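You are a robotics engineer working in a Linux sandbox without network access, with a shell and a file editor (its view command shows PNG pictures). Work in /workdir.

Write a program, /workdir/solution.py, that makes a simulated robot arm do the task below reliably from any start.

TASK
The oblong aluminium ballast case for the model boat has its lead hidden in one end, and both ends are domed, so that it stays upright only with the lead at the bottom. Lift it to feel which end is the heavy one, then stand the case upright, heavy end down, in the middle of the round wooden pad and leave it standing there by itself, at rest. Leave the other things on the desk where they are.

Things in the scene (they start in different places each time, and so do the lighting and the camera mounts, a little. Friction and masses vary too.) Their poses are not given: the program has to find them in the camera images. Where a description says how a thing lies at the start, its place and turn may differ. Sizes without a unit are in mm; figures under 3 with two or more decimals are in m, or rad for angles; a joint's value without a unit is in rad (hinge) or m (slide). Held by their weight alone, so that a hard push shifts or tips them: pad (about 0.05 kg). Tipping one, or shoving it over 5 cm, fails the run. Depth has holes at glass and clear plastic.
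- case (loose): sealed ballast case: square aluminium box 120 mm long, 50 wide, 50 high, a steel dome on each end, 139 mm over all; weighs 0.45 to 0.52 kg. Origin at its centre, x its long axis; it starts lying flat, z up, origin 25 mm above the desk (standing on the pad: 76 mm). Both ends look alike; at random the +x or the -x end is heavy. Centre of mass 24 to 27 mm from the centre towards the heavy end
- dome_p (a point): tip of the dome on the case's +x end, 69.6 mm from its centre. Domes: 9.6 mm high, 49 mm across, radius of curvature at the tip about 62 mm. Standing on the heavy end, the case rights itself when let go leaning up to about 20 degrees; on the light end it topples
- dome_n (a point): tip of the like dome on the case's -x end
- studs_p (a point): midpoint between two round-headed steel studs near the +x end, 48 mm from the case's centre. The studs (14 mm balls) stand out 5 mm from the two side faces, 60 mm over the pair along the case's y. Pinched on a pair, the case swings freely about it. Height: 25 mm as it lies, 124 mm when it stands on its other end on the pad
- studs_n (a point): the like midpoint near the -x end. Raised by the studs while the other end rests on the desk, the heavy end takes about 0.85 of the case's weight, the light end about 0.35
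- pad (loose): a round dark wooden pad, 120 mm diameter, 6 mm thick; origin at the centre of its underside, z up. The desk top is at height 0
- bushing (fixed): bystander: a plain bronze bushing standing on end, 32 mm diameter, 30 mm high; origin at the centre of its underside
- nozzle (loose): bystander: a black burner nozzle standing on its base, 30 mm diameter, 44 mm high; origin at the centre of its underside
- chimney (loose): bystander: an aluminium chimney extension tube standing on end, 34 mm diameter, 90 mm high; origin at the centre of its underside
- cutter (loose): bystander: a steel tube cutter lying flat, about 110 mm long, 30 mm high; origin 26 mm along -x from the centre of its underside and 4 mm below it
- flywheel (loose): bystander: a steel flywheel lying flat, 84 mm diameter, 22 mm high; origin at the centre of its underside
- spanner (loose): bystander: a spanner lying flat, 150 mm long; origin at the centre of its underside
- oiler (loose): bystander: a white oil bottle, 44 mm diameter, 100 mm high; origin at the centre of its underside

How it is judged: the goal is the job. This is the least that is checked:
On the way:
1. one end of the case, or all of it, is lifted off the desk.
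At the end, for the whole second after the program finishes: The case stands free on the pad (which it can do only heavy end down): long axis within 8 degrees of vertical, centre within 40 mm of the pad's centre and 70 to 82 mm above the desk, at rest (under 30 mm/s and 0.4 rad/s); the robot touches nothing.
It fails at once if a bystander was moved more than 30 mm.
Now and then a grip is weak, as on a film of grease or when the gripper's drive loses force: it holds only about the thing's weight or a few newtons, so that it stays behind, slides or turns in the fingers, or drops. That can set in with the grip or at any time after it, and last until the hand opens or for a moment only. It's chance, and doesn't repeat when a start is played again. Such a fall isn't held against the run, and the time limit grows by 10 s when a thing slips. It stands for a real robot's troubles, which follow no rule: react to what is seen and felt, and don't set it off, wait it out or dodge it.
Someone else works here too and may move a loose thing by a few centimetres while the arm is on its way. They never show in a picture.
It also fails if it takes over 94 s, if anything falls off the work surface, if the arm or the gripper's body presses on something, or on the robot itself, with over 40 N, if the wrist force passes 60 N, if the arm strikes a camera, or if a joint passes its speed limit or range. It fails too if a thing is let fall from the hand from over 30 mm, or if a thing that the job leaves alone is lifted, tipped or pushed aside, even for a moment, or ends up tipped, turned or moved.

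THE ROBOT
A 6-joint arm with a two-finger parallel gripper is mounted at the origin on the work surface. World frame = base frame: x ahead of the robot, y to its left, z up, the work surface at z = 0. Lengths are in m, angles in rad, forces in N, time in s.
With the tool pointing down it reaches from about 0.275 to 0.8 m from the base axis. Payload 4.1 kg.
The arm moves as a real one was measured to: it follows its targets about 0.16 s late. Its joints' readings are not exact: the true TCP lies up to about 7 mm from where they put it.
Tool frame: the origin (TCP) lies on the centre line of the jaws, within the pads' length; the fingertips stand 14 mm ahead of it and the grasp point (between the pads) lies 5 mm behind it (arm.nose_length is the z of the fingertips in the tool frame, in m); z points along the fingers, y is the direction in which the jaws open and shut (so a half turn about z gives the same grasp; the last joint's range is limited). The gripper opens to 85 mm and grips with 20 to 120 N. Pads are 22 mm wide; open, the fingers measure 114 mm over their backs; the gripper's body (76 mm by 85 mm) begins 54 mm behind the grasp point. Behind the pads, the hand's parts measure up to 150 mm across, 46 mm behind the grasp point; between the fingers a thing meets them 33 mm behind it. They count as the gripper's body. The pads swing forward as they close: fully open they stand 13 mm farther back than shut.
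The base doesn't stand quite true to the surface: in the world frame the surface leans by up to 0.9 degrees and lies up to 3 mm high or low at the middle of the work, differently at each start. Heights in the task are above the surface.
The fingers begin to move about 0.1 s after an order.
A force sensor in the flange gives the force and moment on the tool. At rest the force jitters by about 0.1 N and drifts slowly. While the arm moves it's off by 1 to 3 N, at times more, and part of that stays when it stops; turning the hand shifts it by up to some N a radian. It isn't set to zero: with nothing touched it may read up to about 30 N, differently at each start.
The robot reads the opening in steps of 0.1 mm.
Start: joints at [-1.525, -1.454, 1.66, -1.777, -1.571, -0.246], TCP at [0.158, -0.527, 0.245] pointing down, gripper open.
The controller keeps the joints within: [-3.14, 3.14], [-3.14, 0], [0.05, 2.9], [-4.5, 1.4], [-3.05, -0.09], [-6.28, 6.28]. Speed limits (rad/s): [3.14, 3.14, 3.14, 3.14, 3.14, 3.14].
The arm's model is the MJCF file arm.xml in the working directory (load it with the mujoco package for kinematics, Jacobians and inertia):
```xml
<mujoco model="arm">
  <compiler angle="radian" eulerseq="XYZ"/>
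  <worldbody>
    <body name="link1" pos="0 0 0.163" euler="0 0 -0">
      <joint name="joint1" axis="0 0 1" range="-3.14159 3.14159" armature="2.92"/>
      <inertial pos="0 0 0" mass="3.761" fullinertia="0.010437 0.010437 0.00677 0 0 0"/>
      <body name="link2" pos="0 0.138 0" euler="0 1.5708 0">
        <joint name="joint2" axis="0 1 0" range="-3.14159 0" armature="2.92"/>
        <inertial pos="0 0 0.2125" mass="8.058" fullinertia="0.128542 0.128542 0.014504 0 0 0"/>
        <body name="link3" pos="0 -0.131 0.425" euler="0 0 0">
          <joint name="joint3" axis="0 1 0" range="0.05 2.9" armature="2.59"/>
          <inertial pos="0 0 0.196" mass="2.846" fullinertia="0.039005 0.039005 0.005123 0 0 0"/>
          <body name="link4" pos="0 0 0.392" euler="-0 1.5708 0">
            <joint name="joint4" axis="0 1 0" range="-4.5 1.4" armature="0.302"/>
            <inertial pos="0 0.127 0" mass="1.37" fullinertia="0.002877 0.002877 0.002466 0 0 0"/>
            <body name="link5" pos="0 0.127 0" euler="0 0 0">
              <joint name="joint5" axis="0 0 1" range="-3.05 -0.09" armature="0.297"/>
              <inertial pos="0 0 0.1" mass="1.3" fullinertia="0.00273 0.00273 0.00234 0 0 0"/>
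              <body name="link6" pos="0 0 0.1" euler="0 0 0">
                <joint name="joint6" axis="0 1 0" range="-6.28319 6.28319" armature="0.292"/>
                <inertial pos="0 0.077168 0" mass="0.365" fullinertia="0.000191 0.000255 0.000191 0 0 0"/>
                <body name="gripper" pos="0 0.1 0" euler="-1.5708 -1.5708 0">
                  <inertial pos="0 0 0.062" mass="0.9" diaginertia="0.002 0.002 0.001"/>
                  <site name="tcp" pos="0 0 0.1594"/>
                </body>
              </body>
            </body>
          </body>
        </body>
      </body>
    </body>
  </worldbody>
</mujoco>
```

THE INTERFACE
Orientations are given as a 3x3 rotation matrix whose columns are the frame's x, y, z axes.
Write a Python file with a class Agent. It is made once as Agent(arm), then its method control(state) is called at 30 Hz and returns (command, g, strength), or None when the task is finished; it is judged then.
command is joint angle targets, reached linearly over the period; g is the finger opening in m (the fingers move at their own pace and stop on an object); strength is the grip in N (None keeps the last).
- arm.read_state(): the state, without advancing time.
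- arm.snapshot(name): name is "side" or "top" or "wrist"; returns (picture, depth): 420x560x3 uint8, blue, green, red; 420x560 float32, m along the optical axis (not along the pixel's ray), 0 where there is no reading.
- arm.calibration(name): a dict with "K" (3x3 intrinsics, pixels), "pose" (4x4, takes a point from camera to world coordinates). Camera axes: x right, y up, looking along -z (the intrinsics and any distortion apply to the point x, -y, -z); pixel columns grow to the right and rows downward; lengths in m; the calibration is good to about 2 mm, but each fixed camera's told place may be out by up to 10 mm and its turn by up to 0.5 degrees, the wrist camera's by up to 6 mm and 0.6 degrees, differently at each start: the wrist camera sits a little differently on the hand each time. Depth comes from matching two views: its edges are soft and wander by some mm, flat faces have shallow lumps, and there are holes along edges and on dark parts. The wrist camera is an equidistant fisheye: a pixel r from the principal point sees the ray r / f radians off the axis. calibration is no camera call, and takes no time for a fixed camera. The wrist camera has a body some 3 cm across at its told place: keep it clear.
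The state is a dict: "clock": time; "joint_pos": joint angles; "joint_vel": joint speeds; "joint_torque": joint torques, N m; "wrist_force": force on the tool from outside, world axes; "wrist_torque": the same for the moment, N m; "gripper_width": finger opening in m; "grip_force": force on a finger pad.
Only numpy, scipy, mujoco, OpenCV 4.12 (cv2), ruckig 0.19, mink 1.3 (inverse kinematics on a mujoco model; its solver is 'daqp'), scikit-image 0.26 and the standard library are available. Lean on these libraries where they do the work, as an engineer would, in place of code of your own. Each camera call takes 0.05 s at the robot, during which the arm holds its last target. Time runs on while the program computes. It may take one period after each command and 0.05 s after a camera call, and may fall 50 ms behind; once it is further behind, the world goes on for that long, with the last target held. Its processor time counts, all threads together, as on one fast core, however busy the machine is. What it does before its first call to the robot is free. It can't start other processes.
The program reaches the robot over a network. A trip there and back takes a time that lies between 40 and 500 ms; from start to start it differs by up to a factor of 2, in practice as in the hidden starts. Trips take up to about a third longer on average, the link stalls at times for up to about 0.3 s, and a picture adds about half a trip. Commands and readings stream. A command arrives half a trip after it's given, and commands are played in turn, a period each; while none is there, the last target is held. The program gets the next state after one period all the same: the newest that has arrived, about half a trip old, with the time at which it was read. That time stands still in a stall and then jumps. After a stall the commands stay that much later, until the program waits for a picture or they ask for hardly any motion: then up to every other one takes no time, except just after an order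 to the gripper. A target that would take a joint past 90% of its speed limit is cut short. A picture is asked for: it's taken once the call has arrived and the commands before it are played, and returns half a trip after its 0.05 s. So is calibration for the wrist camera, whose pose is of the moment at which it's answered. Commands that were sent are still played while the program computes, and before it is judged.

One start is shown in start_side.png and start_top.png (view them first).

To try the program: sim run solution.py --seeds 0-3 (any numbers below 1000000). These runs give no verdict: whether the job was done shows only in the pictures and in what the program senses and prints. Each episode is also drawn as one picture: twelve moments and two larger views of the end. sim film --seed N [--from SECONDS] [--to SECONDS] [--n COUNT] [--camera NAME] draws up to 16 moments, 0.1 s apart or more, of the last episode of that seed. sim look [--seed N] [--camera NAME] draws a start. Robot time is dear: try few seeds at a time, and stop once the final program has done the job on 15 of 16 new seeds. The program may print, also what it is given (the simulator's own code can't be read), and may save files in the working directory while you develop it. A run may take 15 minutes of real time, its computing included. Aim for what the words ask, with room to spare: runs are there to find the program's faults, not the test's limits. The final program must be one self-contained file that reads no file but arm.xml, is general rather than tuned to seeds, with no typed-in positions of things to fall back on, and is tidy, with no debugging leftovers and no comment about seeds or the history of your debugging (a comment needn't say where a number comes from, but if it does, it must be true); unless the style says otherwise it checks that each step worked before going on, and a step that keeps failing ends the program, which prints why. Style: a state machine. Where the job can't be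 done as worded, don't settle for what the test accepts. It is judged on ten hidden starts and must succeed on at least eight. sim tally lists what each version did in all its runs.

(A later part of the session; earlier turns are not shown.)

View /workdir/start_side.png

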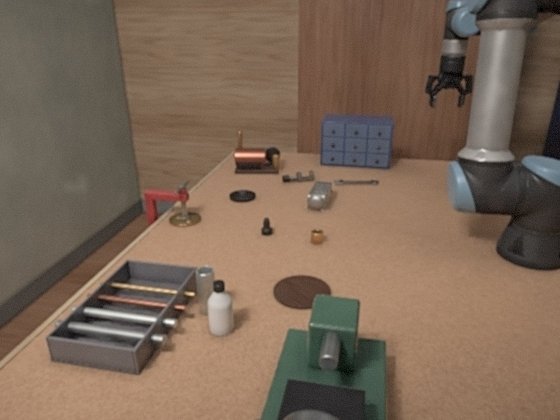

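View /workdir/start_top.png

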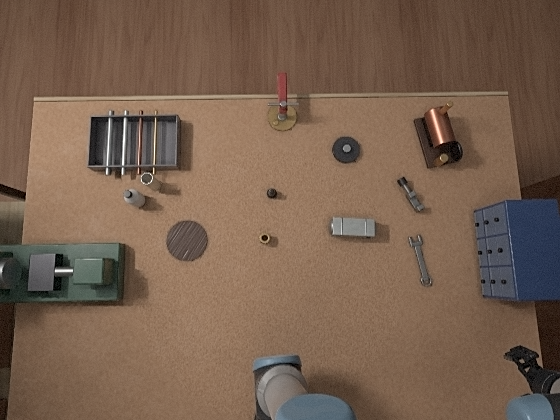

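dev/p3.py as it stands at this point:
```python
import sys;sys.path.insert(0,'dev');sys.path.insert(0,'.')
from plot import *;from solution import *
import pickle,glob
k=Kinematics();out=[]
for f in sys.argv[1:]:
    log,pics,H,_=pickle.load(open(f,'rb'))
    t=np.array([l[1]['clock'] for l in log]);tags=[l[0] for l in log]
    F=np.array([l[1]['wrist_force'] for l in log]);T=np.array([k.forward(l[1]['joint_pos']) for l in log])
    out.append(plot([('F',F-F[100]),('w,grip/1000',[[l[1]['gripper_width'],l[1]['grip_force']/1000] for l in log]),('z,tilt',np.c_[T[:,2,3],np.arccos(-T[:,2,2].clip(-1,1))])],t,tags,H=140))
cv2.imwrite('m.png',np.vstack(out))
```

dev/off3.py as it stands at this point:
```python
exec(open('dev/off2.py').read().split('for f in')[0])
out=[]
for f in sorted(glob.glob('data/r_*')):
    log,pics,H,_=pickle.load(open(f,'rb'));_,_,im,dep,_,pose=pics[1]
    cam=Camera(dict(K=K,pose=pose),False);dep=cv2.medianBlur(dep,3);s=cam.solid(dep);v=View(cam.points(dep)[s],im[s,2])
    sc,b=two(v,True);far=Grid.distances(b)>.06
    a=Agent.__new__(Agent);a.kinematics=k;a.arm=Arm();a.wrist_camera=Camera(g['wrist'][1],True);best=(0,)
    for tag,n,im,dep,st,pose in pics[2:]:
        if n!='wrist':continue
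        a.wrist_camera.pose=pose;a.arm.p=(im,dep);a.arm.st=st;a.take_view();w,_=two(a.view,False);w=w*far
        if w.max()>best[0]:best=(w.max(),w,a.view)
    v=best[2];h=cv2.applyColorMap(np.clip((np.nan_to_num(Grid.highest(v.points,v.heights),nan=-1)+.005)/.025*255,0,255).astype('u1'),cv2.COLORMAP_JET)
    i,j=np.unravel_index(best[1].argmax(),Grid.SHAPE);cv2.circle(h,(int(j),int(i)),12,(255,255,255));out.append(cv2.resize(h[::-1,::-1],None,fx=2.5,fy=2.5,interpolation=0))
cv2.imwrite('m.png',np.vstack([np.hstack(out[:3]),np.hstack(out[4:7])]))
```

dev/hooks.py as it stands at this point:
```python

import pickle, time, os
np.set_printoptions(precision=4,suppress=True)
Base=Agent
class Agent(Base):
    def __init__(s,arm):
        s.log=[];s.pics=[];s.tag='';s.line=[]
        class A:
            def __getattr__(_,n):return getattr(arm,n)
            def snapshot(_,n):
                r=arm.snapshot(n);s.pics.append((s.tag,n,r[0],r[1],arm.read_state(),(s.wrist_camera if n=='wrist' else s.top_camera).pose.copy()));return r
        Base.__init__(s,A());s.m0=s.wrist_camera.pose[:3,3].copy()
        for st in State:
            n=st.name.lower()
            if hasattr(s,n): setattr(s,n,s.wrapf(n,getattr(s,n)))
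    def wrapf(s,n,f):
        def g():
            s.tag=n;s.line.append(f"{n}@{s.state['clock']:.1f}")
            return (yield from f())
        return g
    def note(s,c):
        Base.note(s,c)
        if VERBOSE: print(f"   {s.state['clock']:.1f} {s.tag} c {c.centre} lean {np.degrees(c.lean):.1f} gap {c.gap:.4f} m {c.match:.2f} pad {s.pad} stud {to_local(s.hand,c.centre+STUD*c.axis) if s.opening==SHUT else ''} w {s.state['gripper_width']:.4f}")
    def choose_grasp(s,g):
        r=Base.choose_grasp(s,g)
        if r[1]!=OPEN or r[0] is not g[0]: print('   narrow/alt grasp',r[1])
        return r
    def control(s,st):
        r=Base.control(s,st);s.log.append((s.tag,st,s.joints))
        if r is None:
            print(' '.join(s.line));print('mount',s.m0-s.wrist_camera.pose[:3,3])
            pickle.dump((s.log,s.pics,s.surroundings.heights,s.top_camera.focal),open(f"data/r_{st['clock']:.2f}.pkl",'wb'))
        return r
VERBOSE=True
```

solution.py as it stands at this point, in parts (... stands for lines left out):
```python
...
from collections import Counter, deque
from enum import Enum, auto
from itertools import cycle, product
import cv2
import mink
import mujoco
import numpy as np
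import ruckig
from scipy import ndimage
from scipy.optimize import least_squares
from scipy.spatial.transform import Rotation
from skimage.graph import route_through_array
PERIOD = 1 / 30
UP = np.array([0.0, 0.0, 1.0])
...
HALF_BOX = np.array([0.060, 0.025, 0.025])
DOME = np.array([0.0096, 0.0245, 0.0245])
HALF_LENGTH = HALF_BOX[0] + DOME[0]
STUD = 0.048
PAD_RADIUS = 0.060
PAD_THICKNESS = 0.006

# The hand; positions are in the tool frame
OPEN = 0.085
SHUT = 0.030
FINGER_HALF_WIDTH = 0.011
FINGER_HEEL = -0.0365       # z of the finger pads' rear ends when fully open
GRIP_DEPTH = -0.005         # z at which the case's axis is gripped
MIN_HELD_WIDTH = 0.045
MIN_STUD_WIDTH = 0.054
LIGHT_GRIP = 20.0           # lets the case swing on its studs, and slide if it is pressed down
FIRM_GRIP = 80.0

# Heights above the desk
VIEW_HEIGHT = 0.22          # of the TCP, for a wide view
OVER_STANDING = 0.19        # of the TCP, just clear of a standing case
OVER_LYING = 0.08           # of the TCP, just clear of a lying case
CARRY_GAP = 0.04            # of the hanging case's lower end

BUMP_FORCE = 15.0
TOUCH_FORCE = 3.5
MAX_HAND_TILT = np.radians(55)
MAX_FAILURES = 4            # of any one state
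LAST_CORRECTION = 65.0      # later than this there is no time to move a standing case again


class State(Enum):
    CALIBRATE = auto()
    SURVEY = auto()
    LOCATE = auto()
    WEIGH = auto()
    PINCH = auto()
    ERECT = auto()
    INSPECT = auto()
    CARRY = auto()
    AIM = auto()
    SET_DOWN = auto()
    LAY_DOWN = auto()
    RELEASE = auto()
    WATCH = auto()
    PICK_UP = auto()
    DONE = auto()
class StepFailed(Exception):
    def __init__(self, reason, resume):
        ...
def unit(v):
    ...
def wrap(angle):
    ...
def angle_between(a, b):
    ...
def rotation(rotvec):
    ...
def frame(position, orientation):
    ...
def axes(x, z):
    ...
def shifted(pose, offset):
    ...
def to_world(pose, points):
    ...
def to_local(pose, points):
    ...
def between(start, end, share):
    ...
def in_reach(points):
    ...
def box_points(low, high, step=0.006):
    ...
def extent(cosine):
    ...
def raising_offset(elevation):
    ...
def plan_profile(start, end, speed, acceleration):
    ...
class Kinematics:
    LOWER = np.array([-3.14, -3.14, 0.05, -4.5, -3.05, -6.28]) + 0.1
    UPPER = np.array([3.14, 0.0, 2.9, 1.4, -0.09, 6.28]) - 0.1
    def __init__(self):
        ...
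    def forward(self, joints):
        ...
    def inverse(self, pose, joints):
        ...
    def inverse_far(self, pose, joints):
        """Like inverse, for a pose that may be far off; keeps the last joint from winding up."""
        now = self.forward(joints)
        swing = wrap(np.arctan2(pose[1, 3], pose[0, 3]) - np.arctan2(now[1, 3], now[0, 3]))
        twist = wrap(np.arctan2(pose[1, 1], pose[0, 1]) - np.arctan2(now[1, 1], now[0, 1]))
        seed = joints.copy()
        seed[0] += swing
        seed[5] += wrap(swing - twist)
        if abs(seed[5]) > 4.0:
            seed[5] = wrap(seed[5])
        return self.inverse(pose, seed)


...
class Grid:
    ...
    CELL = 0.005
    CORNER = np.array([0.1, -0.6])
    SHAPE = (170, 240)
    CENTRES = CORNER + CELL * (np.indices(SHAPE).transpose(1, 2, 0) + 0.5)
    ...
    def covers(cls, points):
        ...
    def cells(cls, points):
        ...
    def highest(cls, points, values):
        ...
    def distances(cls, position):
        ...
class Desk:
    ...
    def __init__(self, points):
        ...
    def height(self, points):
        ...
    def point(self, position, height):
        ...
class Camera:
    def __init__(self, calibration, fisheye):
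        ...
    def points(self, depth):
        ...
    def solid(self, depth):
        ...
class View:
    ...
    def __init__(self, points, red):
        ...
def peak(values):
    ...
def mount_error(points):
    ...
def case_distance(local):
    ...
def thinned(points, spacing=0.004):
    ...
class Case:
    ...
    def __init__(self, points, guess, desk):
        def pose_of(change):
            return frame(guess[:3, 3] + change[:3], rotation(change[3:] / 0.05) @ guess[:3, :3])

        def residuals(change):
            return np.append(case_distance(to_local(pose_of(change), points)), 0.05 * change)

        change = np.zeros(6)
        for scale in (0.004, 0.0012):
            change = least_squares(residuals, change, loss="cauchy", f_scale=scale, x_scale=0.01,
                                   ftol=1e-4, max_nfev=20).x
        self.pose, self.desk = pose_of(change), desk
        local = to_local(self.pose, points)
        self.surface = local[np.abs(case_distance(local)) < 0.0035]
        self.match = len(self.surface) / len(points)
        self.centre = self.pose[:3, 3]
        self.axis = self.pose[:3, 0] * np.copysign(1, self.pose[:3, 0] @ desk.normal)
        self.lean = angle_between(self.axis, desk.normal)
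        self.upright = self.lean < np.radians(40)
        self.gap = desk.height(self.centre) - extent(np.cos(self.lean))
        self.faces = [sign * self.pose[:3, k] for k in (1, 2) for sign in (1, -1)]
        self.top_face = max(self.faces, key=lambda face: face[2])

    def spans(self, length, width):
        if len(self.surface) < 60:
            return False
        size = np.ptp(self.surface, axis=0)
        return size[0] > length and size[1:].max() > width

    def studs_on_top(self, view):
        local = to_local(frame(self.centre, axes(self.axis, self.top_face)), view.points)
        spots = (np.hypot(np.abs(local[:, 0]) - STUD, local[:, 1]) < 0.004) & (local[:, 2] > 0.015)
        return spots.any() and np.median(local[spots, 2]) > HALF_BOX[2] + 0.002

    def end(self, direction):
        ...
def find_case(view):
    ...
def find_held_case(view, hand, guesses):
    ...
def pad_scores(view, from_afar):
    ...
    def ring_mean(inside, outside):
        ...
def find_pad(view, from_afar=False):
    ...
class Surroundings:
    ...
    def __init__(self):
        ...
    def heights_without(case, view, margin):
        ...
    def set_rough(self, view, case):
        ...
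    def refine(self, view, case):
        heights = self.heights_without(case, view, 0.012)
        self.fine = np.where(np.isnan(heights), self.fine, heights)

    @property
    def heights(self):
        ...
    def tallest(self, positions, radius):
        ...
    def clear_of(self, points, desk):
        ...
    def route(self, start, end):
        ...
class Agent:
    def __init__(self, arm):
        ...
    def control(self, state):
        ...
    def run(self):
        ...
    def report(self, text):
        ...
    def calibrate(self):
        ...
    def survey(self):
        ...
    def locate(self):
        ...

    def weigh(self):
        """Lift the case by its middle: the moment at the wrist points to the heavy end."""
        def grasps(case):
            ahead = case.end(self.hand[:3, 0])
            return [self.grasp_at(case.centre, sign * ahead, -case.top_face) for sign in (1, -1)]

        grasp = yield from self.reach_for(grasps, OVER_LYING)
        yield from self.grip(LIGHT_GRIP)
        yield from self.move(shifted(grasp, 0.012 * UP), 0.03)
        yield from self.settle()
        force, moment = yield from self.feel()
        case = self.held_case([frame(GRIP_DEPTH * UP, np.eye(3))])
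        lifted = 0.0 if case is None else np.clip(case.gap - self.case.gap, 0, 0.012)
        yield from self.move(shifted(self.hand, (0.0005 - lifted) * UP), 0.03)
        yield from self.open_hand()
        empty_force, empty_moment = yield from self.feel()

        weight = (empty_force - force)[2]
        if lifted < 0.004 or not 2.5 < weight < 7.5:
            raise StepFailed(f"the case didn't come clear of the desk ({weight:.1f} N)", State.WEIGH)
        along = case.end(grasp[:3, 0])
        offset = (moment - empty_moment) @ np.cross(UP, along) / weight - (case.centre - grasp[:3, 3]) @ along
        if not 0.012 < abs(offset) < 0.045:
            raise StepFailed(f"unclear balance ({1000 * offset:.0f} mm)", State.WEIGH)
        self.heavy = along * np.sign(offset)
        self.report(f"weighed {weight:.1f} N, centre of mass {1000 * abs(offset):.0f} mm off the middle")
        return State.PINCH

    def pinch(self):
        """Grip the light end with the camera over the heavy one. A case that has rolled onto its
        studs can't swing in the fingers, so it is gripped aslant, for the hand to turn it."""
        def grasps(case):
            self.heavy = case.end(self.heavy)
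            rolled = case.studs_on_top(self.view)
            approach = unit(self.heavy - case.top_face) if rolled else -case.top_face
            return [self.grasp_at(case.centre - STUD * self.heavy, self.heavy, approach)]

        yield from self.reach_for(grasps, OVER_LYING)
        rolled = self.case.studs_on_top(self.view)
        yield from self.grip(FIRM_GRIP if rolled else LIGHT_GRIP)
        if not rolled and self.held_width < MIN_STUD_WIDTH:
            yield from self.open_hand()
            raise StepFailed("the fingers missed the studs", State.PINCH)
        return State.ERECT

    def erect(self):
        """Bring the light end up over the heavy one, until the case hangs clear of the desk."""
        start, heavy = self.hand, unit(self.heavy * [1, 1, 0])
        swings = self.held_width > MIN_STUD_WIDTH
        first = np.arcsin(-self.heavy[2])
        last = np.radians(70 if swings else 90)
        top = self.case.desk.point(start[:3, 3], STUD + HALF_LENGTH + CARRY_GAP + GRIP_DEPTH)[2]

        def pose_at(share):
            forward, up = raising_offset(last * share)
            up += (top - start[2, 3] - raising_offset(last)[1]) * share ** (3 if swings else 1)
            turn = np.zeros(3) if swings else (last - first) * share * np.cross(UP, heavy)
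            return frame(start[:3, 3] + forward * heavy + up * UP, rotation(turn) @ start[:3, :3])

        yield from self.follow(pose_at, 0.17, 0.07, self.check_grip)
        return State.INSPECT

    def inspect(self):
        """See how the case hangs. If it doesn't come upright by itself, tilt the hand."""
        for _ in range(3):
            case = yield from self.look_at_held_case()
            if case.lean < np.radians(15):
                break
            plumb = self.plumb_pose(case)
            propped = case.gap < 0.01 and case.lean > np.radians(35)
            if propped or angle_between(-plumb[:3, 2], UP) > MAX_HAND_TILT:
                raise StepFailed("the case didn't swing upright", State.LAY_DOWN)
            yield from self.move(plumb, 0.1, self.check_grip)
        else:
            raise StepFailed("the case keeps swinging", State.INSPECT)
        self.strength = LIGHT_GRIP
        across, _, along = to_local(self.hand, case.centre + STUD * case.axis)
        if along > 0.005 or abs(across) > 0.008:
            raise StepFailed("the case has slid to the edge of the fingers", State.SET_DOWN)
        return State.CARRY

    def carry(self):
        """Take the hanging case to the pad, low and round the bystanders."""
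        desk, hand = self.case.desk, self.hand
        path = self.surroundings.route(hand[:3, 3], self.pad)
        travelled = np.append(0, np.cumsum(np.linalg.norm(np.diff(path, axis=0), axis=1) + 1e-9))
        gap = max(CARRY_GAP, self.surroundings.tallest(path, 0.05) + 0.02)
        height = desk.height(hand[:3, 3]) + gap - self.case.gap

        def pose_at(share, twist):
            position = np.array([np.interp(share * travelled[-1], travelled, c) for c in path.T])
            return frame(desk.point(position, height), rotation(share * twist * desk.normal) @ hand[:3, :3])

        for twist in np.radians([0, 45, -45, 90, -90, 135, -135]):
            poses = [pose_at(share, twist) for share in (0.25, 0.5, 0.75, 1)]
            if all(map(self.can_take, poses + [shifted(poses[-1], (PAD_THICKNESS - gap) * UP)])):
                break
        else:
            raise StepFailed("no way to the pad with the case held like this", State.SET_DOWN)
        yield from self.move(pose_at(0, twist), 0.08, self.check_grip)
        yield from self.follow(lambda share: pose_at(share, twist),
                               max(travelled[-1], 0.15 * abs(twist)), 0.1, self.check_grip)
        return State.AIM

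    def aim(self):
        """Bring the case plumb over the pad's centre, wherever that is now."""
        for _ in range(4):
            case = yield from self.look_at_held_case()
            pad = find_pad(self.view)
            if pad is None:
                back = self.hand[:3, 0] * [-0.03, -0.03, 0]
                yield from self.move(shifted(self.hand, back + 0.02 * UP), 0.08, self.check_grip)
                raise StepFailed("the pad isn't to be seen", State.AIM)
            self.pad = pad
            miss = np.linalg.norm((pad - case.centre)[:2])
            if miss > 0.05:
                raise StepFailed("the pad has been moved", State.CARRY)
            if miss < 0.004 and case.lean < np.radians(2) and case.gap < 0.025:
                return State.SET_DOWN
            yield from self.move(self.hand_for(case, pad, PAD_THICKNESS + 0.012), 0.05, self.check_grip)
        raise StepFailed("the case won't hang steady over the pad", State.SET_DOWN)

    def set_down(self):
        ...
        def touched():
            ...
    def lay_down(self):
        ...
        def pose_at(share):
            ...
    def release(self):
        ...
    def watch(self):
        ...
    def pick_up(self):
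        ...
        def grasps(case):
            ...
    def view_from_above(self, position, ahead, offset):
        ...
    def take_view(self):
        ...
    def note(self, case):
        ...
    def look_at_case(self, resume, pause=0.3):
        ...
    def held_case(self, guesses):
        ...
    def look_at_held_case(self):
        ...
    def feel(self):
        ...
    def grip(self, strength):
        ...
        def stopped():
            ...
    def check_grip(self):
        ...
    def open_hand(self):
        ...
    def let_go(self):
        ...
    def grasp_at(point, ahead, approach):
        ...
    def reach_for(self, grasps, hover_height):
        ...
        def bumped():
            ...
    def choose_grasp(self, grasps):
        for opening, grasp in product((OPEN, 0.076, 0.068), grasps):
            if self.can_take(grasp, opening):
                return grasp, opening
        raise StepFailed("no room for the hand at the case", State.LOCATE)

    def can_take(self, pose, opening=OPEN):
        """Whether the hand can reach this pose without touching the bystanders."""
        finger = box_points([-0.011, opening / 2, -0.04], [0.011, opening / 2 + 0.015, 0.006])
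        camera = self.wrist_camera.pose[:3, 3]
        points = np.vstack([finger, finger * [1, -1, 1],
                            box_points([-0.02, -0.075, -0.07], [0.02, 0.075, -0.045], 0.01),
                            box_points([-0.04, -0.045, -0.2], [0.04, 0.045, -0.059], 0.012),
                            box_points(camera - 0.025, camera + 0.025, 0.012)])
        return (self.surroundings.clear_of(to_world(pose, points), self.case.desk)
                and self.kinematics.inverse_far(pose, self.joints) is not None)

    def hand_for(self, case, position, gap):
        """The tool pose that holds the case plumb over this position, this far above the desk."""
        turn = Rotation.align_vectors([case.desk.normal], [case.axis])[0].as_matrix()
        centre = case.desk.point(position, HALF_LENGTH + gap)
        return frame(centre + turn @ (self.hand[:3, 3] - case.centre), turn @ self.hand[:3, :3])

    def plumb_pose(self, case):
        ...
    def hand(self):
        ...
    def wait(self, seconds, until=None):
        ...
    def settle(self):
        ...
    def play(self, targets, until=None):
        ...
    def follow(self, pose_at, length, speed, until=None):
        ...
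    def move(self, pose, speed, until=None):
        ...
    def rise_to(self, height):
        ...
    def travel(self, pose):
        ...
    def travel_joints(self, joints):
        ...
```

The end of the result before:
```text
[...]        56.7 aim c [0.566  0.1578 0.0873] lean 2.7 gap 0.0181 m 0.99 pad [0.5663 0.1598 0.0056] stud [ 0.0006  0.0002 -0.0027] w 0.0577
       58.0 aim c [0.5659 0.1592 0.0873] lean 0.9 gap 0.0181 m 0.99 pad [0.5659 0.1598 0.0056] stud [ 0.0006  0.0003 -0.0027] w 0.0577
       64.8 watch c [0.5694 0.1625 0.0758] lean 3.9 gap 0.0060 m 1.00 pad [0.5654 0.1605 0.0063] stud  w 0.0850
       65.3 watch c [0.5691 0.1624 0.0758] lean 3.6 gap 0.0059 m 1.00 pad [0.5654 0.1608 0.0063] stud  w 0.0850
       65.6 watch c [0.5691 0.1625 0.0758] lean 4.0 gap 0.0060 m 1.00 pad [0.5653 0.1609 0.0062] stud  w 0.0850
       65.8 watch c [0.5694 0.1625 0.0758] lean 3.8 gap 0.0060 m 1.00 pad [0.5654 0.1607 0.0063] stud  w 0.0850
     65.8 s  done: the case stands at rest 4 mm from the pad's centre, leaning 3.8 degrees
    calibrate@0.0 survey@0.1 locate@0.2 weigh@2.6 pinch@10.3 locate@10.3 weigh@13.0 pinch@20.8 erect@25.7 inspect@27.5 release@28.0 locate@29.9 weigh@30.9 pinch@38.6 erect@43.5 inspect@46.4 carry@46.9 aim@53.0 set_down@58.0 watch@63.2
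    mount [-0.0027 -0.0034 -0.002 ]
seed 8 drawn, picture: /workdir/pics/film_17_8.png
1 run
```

```bash
cd /workdir; ls data/r_*; cat > dev/off4.py <<'E'
exec(open('dev/off2.py').read().split('for f in')[0])
out=[]
for f in sys.argv[1:]:
    log,pics,H,_=pickle.load(open(f,'rb'))
    a=Agent.__new__(Agent);a.kinematics=k;a.arm=Arm();a.wrist_camera=Camera(g['wrist'][1],True);a.surroundings=Surroundings();row=[]
    for tag,n,im,dep,st,pose in pics[2:4]:
        a.wrist_camera.pose=pose;a.arm.p=(im,dep);a.arm.st=st;a.take_view();c=find_case(a.view);a.note(c);a.joints=st['joint_pos']
        h=cv2.applyColorMap(np.clip((np.nan_to_num(a.surroundings.fine,nan=-1)+.005)/.05*255,0,255).astype('u1'),cv2.COLORMAP_JET)
        for sg in(1,-1):
            gr=a.grasp_at(c.centre-sg*STUD*c.axis,sg*c.axis,-c.top_face);print(f,[a.can_take(gr,o) for o in(.085,.076,.068)],k.inverse_far(gr,a.joints),a.joints)
        i,j=Grid.cells(c.centre);row+=[cv2.resize(h[i-30:i+30,j-30:j+30][::-1,::-1],(420,420),interpolation=0),im]
    out.append(np.hstack(row))
cv2.imwrite('m2.png',np.vstack(out))
E
python dev/off4.py data/r_50* data/r_65*; python dev/p3.py data/r_50* data/r_52*
```

View /workdir/m2.png

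View /workdir/m.png

```text
data/r_50.23.pkl
data/r_52.13.pkl
data/r_65.68.pkl
data/r_50.23.pkl [True, True, True] [ 0.237 -1.239  2.047 -2.384 -1.557 -1.68 ] [ 0.414 -1.461  1.721 -1.831 -1.571  1.579]
data/r_50.23.pkl [True, True, True] [ 0.421 -1.198  1.982 -2.361 -1.558  1.646] [ 0.414 -1.461  1.721 -1.831 -1.571  1.579]
data/r_50.23.pkl [True, True, True] [ 0.234 -1.243  2.051 -2.387 -1.554 -1.668] [ 0.337 -1.32   1.954 -2.205 -1.571  1.561]
data/r_50.23.pkl [True, True, True] [ 0.419 -1.201  1.982 -2.363 -1.556  1.659] [ 0.337 -1.32   1.954 -2.205 -1.571  1.561]
data/r_65.68.pkl [True, True, True] [-0.588 -1.291  2.129 -2.402 -1.576  1.65 ] [-0.615 -1.581  1.849 -1.839 -1.571  1.543]
data/r_65.68.pkl [True, True, True] [-0.794 -1.34   2.196 -2.422 -1.577 -1.698] [-0.615 -1.581  1.849 -1.839 -1.571  1.543]
data/r_65.68.pkl [True, True, True] [-0.587 -1.286  2.117 -2.39  -1.579  1.658] [-0.693 -1.438  2.111 -2.244 -1.571  1.545]
data/r_65.68.pkl [True, True, True] [-0.791 -1.336  2.186 -2.41  -1.581 -1.688] [-0.693 -1.438  2.111 -2.244 -1.571  1.545]
```

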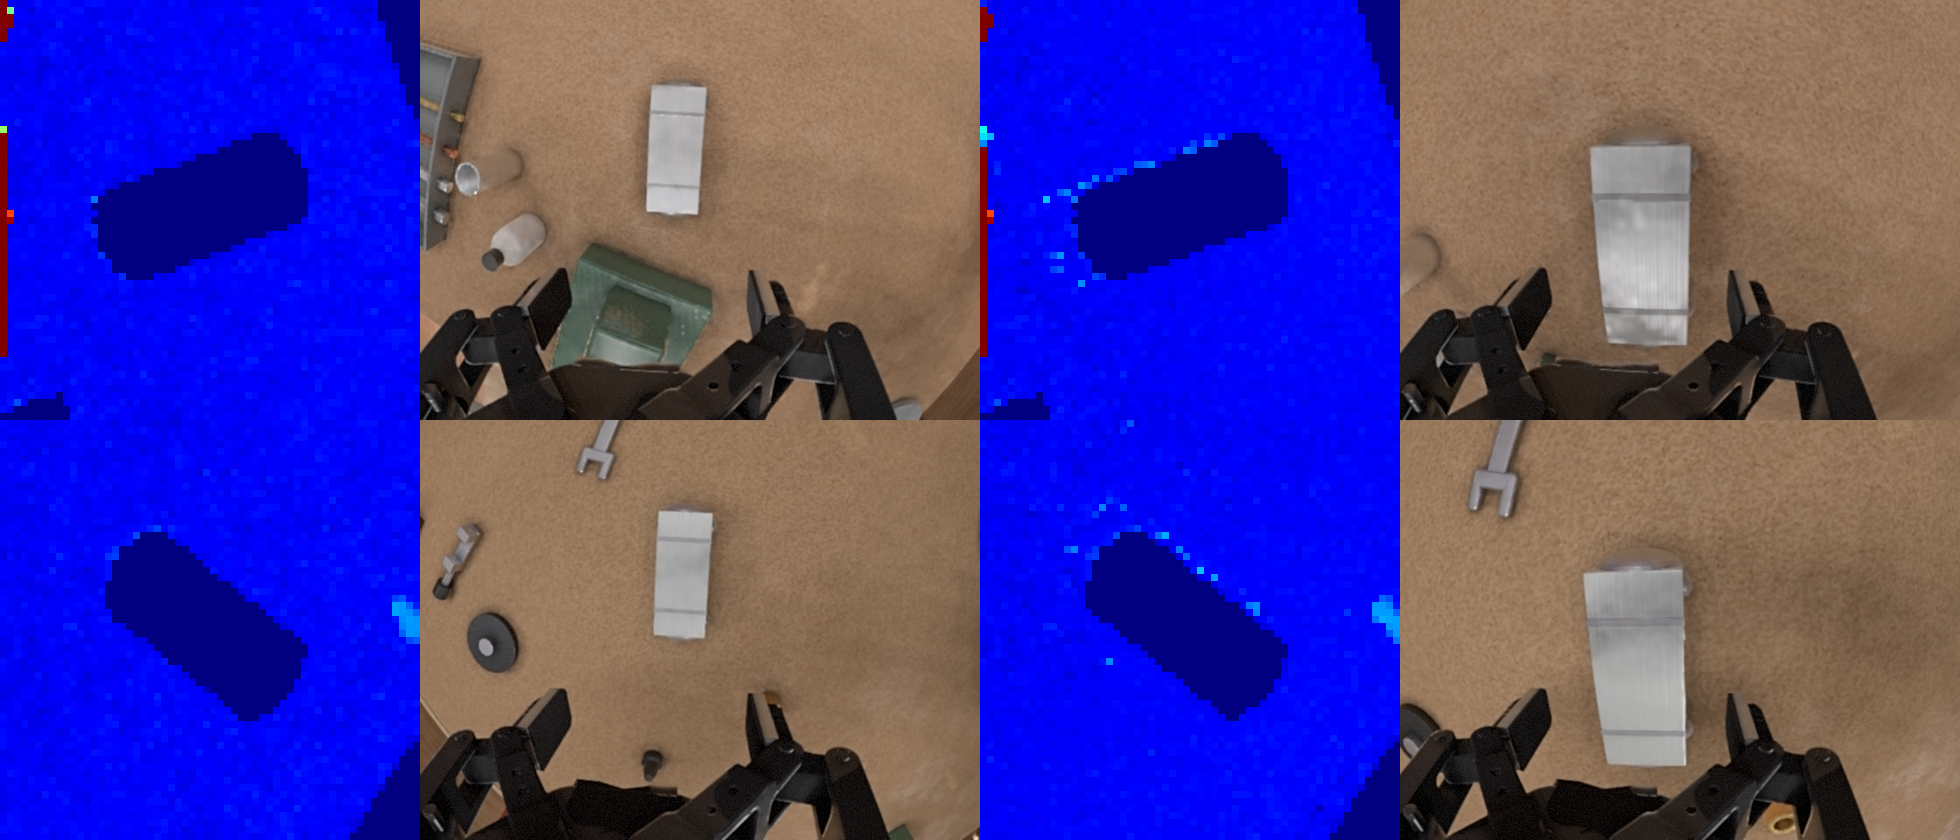

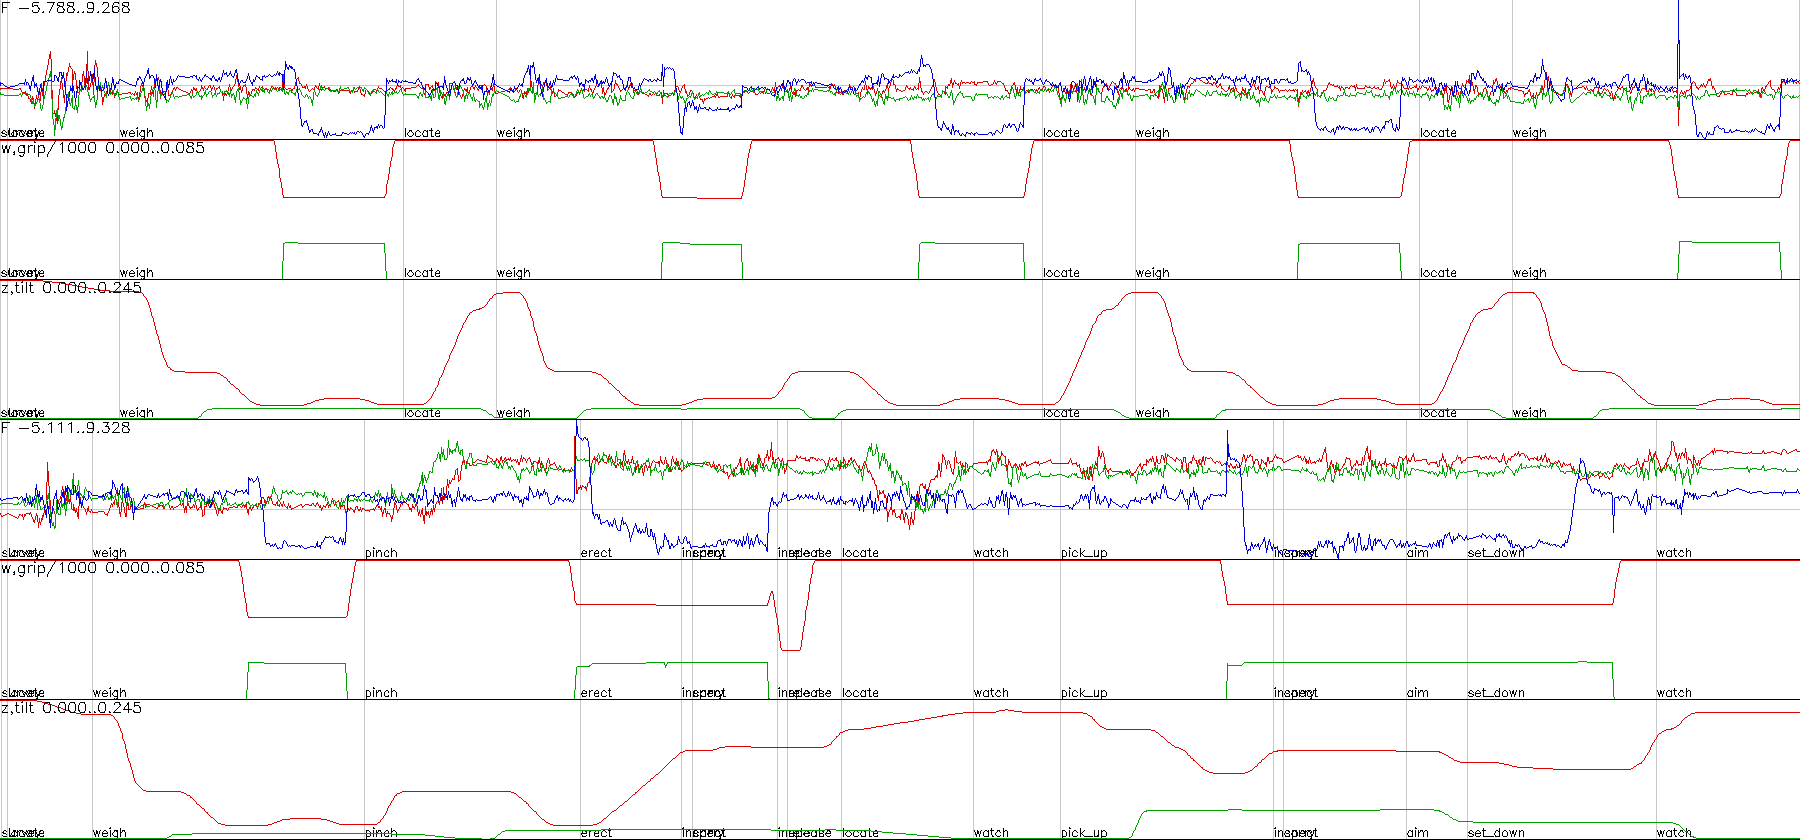

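```bash
cd /workdir; python - <<'E'
s=open('solution.py').read()
def rep(a,b):
    global s
    assert s.count(a)==1,(s.count(a),a)
    s=s.replace(a,b)
def block(a,b,new):
    global s
    i=s.index(a);j=s.index(b,i);s=s[:i]+new+s[j:]
rep("""key=lambda face: face[2])
""","""key=lambda face: face[2])
        self.rolled = not self.upright and self.shows_studs_on_top(points)
""")
block("    def studs_on_top(","    def end(",'''    def shows_studs_on_top(self, points):
        local = to_local(frame(self.centre, axes(self.axis, self.top_face)), points)
        spots = (np.hypot(np.abs(local[:, 0]) - STUD, local[:, 1]) < 0.004) & (local[:, 2] > 0.015)
        return spots.any() and np.median(local[spots, 2]) > HALF_BOX[2] + 0.002

''')
rep("""            rolled = case.studs_on_top(self.view)
            approach = unit(self.heavy - case.top_face) if rolled else""","""            approach = unit(self.heavy - case.top_face) if case.rolled else""")
rep("""        rolled = self.case.studs_on_top(self.view)
        yield from self.grip(FIRM_GRIP if rolled else LIGHT_GRIP)
        if not rolled and""","""        yield from self.grip(FIRM_GRIP if self.case.rolled else LIGHT_GRIP)
        if not self.case.rolled and""")
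rep("""        heights = self.heights_without(case, view, 0.012)
        self.fine = np.where(np.isnan(heights), self.fine, heights)
""","""        heights = self.heights_without(case, view, 0.012)
        without_specks = ndimage.grey_opening(np.nan_to_num(heights), 2)
        heights = np.where(heights < 0.02, without_specks, heights)
        self.fine = np.where(np.isnan(heights), self.fine, heights)
""")
rep("        if abs(seed[5]) > 4.0:\n","        if abs(seed[5]) > 5.2 or abs(seed[5] - joints[5]) > 2.4:\n")
rep("""        for _ in range(4):
            case = yield from self.look_at_held_case()
            pad =""","""        for _ in range(6):
            case = yield from self.look_at_held_case()
            pad =""")
open('solution.py','w').write(s)
E
cat > dev/topple.py <<'E'

Hooked=Agent
class Agent(Hooked):
    fired=False
    def carry(s):
        if s.fired: return (yield from Hooked.carry(s))
        s.fired=True
        h=s.hand;p=h[:3,3];y=h[:3,1]
        room=ndimage.distance_transform_edt(s.surroundings.heights<0.004,Grid.CELL)
        sg=max((1,-1),key=lambda g:min(room[Grid.cells(p+g*y*d)] for d in(.04,.08,.11)))
        a=np.radians(ANG);R=rotation(a*np.cross(UP,sg*y))
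        tgt=s.case.desk.point(p+sg*y*.03,STUD*np.cos(a)+extent(np.cos(a))+.002)
        yield from s.move(frame([*tgt[:2],p[2]],R@h[:3,:3]),.1)
        yield from s.move(frame(tgt,R@h[:3,:3]),.05)
        print('   INJECT topple');return State.RELEASE
E
rm -f data/r_*; (cat solution.py dev/hooks.py dev/topple.py; echo ANG=38) > dev/c.py; sim run dev/c.py --seeds 7-8
```

```text
seed 7: ran (60.93 s, 1.07 s of it while the program computed)
  peaks (forces smoothed over 0.04 s; joint_speed as a share of its limit): {'wrist_N': 7.31, 'joint_speed': 0.67}
  printed:
       3.5 locate c [0.4474 0.2982 0.028 ] lean 90.0 gap 0.0000 m 1.00 pad [ 0.6751 -0.1211  0.0096] stud  w 0.0850
       5.2 weigh c [0.448  0.2977 0.0291] lean 89.9 gap 0.0002 m 1.00 pad [ 0.6751 -0.1211  0.0096] stud  w 0.0850
     11.3 s  weighed 5.8 N, centre of mass 23 mm off the middle
       13.4 pinch c [0.4477 0.2984 0.029 ] lean 89.8 gap -0.0000 m 1.00 pad [ 0.6751 -0.1211  0.0096] stud  w 0.0850
       19.6 inspect c [0.452  0.2839 0.1121] lean 8.0 gap 0.0392 m 1.00 pad [ 0.6751 -0.1211  0.0096] stud [-0.0001  0.0004 -0.0027] w 0.0577
       INJECT topple
       26.9 locate c [0.3968 0.2719 0.0319] lean 89.9 gap 0.0045 m 0.99 pad [ 0.6751 -0.1211  0.0096] stud  w 0.0850
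       28.7 weigh c [0.3976 0.2714 0.0325] lean 89.9 gap 0.0044 m 0.99 pad [ 0.6751 -0.1211  0.0096] stud  w 0.0850
     35.1 s  weighed 5.2 N, centre of mass 22 mm off the middle
       37.3 pinch c [0.397  0.2715 0.0322] lean 90.0 gap 0.0044 m 0.98 pad [ 0.6751 -0.1211  0.0096] stud  w 0.0850
       45.1 inspect c [0.4462 0.2804 0.109 ] lean 1.6 gap 0.0352 m 0.98 pad [ 0.6751 -0.1211  0.0096] stud [-0.001   0.0001 -0.0016] w 0.0490
       54.0 aim c [ 0.6767 -0.1198  0.1119] lean 1.5 gap 0.0407 m 0.98 pad [ 0.675  -0.1274  0.0076] stud [-0.0008 -0.0001 -0.0016] w 0.0490
       55.7 aim c [ 0.6749 -0.1272  0.0891] lean 0.7 gap 0.0179 m 0.98 pad [ 0.6739 -0.1273  0.0076] stud [-0.0008  0.0003 -0.0015] w 0.0490
     59.5 s  SET_DOWN failed: the path is out of reach
     59.5 s  SURVEY failed: the path is out of reach
     59.5 s  SURVEY failed: the path is out of reach
     59.5 s  SURVEY failed: the path is out of reach
     59.5 s  SURVEY failed: the path is out of reach
     59.5 s  giving up: SURVEY failed 4 times
    calibrate@0.1 survey@0.1 locate@0.3 weigh@3.5 pinch@11.3 erect@16.2 inspect@19.1 carry@19.6 release@23.0 locate@24.6 weigh@26.9 pinch@35.1 erect@41.7 inspect@44.7 carry@45.1 aim@53.6 set_down@55.7 survey@59.5 survey@59.5 survey@59.5 survey@59.5
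    mount [-0.0015 -0.0031 -0.0018]
seed 8: ran (84.43 s, 1.76 s of it while the program computed)
  peaks (forces smoothed over 0.04 s; joint_speed as a share of its limit): {'wrist_N': 8.98, 'joint_speed': 0.67}
  printed:
       2.6 locate c [ 0.4417 -0.1925  0.0255] lean 89.9 gap 0.0000 m 1.00 pad [0.5576 0.144  0.0097] stud  w 0.0850
       4.3 weigh c [ 0.4433 -0.1935  0.0259] lean 89.7 gap -0.0000 m 1.00 pad [0.5576 0.144  0.0097] stud  w 0.0850
     10.2 s  weighed 4.5 N, centre of mass 27 mm off the middle
       12.2 pinch c [ 0.443  -0.1922  0.0262] lean 89.7 gap 0.0001 m 1.00 pad [0.5576 0.144  0.0097] stud  w 0.0850
       18.4 inspect c [ 0.4312 -0.2072  0.1089] lean 11.4 gap 0.0388 m 1.00 pad [0.5576 0.144  0.0097] stud [ 0.0002  0.0003 -0.0028] w 0.0577
       INJECT topple
       25.7 locate c [ 0.3887 -0.1628  0.0301] lean 89.8 gap 0.0042 m 0.99 pad [0.5576 0.144  0.0097] stud  w 0.0850
       27.5 weigh c [ 0.3899 -0.1641  0.0298] lean 89.9 gap 0.0043 m 0.99 pad [0.5576 0.144  0.0097] stud  w 0.0850
     33.9 s  weighed 5.2 N, centre of mass 19 mm off the middle
       36.0 pinch c [ 0.3895 -0.164   0.03  ] lean 90.0 gap 0.0043 m 0.98 pad [0.5576 0.144  0.0097] stud  w 0.0850
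     36.0 s  PINCH failed: the path is out of reach
       41.4 locate c [ 0.3885 -0.1643  0.0294] lean 90.0 gap 0.0042 m 0.99 pad [0.5593 0.1451 0.0024] stud  w 0.0850
       43.1 weigh c [ 0.3895 -0.1638  0.0301] lean 89.9 gap 0.0043 m 0.99 pad [0.5593 0.1451 0.0024] stud  w 0.0850
     49.5 s  weighed 5.2 N, centre of mass 17 mm off the middle
       51.7 pinch c [ 0.3892 -0.1636  0.03  ] lean 89.9 gap 0.0043 m 0.98 pad [0.5593 0.1451 0.0024] stud  w 0.0850
     51.7 s  PINCH failed: the path is out of reach
       57.0 locate c [ 0.3878 -0.1635  0.0294] lean 89.9 gap 0.0042 m 0.99 pad [0.5605 0.1448 0.0023] stud  w 0.0850
       58.7 weigh c [ 0.3891 -0.1634  0.0301] lean 89.8 gap 0.0043 m 0.99 pad [0.5605 0.1448 0.0023] stud  w 0.0850
     65.2 s  weighed 5.4 N, centre of mass 18 mm off the middle
       67.4 pinch c [ 0.3886 -0.1632  0.03  ] lean 90.0 gap 0.0043 m 0.98 pad [0.5605 0.1448 0.0023] stud  w 0.0850
     67.4 s  PINCH failed: the path is out of reach
       72.6 locate c [ 0.3878 -0.1638  0.0295] lean 90.0 gap 0.0043 m 0.99 pad [0.5608 0.1439 0.0027] stud  w 0.0850
       74.3 weigh c [ 0.3886 -0.1631  0.0301] lean 89.9 gap 0.0043 m 0.99 pad [0.5608 0.1439 0.0027] stud  w 0.0850
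     80.7 s  weighed 5.7 N, centre of mass 15 mm off the middle
       82.9 pinch c [ 0.3881 -0.163   0.03  ] lean 89.9 gap 0.0043 m 0.98 pad [0.5608 0.1439 0.0027] stud  w 0.0850
     82.9 s  PINCH failed: the path is out of reach
     82.9 s  giving up: PINCH failed 4 times
    calibrate@0.0 survey@0.1 locate@0.2 weigh@2.6 pinch@10.2 erect@15.0 inspect@17.9 carry@18.4 release@21.8 locate@23.6 weigh@25.7 pinch@33.9 survey@36.0 locate@39.2 weigh@41.4 pinch@49.5 survey@51.7 locate@54.8 weigh@57.0 pinch@65.2 survey@67.4 locate@70.5 weigh@72.6 pinch@80.7
    mount [-0.0027 -0.0034 -0.002 ]
seed 7 drawn, picture: /workdir/pics/film_19_7.png
seed 8 drawn, picture: /workdir/pics/film_19_8.png
2 run
```

```bash
cd /workdir; python - <<'E'
s=open('solution.py').read()
def rep(a,b):
    global s
    assert s.count(a)==1,(s.count(a),a)
    s=s.replace(a,b)
def block(a,b,new):
    global s
    i=s.index(a);j=s.index(b,i);s=s[:i]+new+s[j:]
block("            approach = unit(self.heavy -","        yield from self.reach_for(grasps, OVER_LYING)\n        yield from self.grip(FIRM",'''            point = case.centre - STUD * self.heavy
            if not case.rolled:
                return [self.grasp_at(point, self.heavy, -case.top_face)]
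            slanted = [self.grasp_at(point, self.heavy, np.sin(a) * self.heavy - np.cos(a) * case.top_face)
                       for a in np.radians([45, 30, 60, 20])]
            return [grasp for grasp in slanted
                    if all(self.can_take(self.erecting_path(grasp)(share)) for share in (0.5, 0.75, 1))]

''')
block("        start, heavy = self.hand, unit(self.heavy","    def inspect(self)",'''        yield from self.follow(self.erecting_path(self.hand), 0.17, 0.07, self.check_grip)
        return State.INSPECT

''')
rep("    def hand_for(self",'''    def erecting_path(self, grasp):
        """The tool pose as a function of progress, from this grasp until the case hangs. The hand
        turns a rolled case all the way; on its studs the case swings the last part by itself."""
        rolled, heavy = self.case.rolled, unit(self.heavy * [1, 1, 0])
        last = np.radians(90 if rolled else 70)
        hanging = STUD + HALF_LENGTH + CARRY_GAP + GRIP_DEPTH
        lift = hanging - self.case.desk.height(grasp[:3, 3]) - raising_offset(last)[1]
        turn = (last - np.arcsin(-self.heavy[2])) * np.cross(UP, heavy) * rolled

        def pose_at(share):
            forward, up = raising_offset(last * share)
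            up += lift * (share if rolled else share ** 3)
            return frame(grasp[:3, 3] + forward * heavy + up * UP, rotation(share * turn) @ grasp[:3, :3])

        return pose_at

    def hand_for(self''')
rep("            if self.can_take(grasp, opening):","            if self.can_take(grasp, opening) and self.can_take(shifted(grasp, -0.07 * grasp[:3, 2]), opening):")
rep('''        """Whether the hand can reach this pose without touching the bystanders."""
''','''        """Whether the hand can take this pose clear of the bystanders, with the arm neither
        folded up at its base nor stretched out."""
        joints = self.kinematics.inverse_far(pose, self.joints)
        wrist = to_world(pose, -WRIST_TO_TCP * UP)
        if joints is None or joints[2] < 0.5 or np.hypot(*wrist[:2]) < 0.25:
            return False
''')
rep("""        return (self.surroundings.clear_of(to_world(pose, points), self.case.desk)
                and self.kinematics.inverse_far(pose, self.joints) is not None)
""","""        return self.surroundings.clear_of(to_world(pose, points), self.case.desk)
""")
rep("""                            box_points([-0.04, -0.045, -0.2], [0.04, 0.045, -0.059], 0.012),
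""","""                            box_points([-0.04, -0.045, -0.16], [0.04, 0.045, -0.059], 0.012),
                            box_points([-0.06, -0.06, -0.32], [0.06, 0.06, -0.16], 0.02),
""")
rep("MIN_HELD_WIDTH = 0.045","WRIST_TO_TCP = 0.26\nMIN_HELD_WIDTH = 0.045")
rep("MAX_HAND_TILT = np.radians(55)","MAX_HAND_TILT = np.radians(60)")
rep("""            poses = [pose_at(share, twist) for share in (0.25, 0.5, 0.75, 1)]
            if all(map(self.can_take, poses + [shifted(poses[-1], (PAD_THICKNESS - gap) * UP)])):
""","""            *on_the_way, end = [pose_at(share, twist) for share in np.linspace(0, 1, 9)[1:]]
            placing, leaving = shifted(end, (PAD_THICKNESS - gap) * UP), shifted(end, 0.03 * UP - 0.05 * end[:3, 2])
            if all(map(self.can_take, [placing, leaving, end, *on_the_way])):
""")
rep("if not 0.012 < abs(offset)","if not 0.010 < abs(offset)")
open('solution.py','w').write(s)
E
rm -f data/r_*; sed -i 's/VERBOSE=True/VERBOSE=False/' dev/hooks.py; (cat solution.py dev/hooks.py dev/topple.py; echo ANG=38) > dev/c.py; sim run dev/c.py --seeds 7-8;  (cat solution.py dev/hooks.py dev/topple.py; echo ANG=22) > dev/c2.py; sim run dev/c2.py --seeds 9
```

```text
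seed 7: ran (66.89 s, 1.68 s of it while the program computed)
  peaks (forces smoothed over 0.04 s; joint_speed as a share of its limit): {'wrist_N': 7.31, 'joint_speed': 0.66}
  printed:
     11.3 s  weighed 5.8 N, centre of mass 23 mm off the middle
       INJECT topple
     35.1 s  weighed 5.2 N, centre of mass 21 mm off the middle
     65.4 s  done: the case stands at rest 4 mm from the pad's centre, leaning 3.7 degrees
    calibrate@0.1 survey@0.1 locate@0.3 weigh@3.5 pinch@11.3 erect@16.2 inspect@19.1 carry@19.6 release@23.0 locate@24.6 weigh@26.9 pinch@35.1 erect@41.8 inspect@44.7 carry@45.2 aim@53.7 set_down@55.7 watch@60.7
    mount [-0.0015 -0.0031 -0.0018]
seed 8: ran (63.05 s, 1.83 s of it while the program computed)
  peaks (forces smoothed over 0.04 s; joint_speed as a share of its limit): {'wrist_N': 8.98, 'joint_speed': 0.66}; upsets: ['pad was moved 16 mm at 47.1 s']
  printed:
     10.2 s  weighed 4.5 N, centre of mass 27 mm off the middle
       INJECT topple
     33.8 s  weighed 5.2 N, centre of mass 19 mm off the middle
       narrow/alt grasp 0.085
       narrow/alt grasp 0.085
     61.6 s  done: the case stands at rest 6 mm from the pad's centre, leaning 3.4 degrees
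    calibrate@0.0 survey@0.1 locate@0.2 weigh@2.6 pinch@10.2 erect@15.0 inspect@17.9 carry@18.4 release@21.8 locate@23.5 weigh@25.6 pinch@33.8 erect@40.0 inspect@43.0 carry@43.4 aim@48.5 set_down@50.4 watch@55.7
    mount [-0.0027 -0.0034 -0.002 ]
seed 7 drawn, picture: /workdir/pics/film_21_7.png
seed 8 drawn, picture: /workdir/pics/film_21_8.png
2 run
seed 9: ran (56.78 s, 2.26 s of it while the program computed)
  peaks (forces smoothed over 0.04 s; joint_speed as a share of its limit): {'wrist_N': 6.75, 'joint_speed': 0.35}; upsets: ['pad was moved 22 mm at 39.8 s']
  printed:
     10.9 s  weighed 4.8 N, centre of mass 25 mm off the middle
       INJECT topple
     27.6 s  WATCH failed: the case stands 436 mm from the pad's centre, leaning 14.4 degrees
     55.3 s  done: the case stands at rest 3 mm from the pad's centre, leaning 3.8 degrees
    calibrate@0.0 survey@0.1 locate@0.2 weigh@3.2 pinch@10.9 erect@15.7 inspect@18.6 carry@19.0 release@21.7 locate@23.3 watch@25.0 pick_up@27.6 inspect@34.2 carry@34.7 aim@41.0 set_down@44.6 watch@49.8
    mount [-0.0007  0.0014 -0.0028]
seed 9 drawn, picture: /workdir/pics/film_22_9.png
1 run
```

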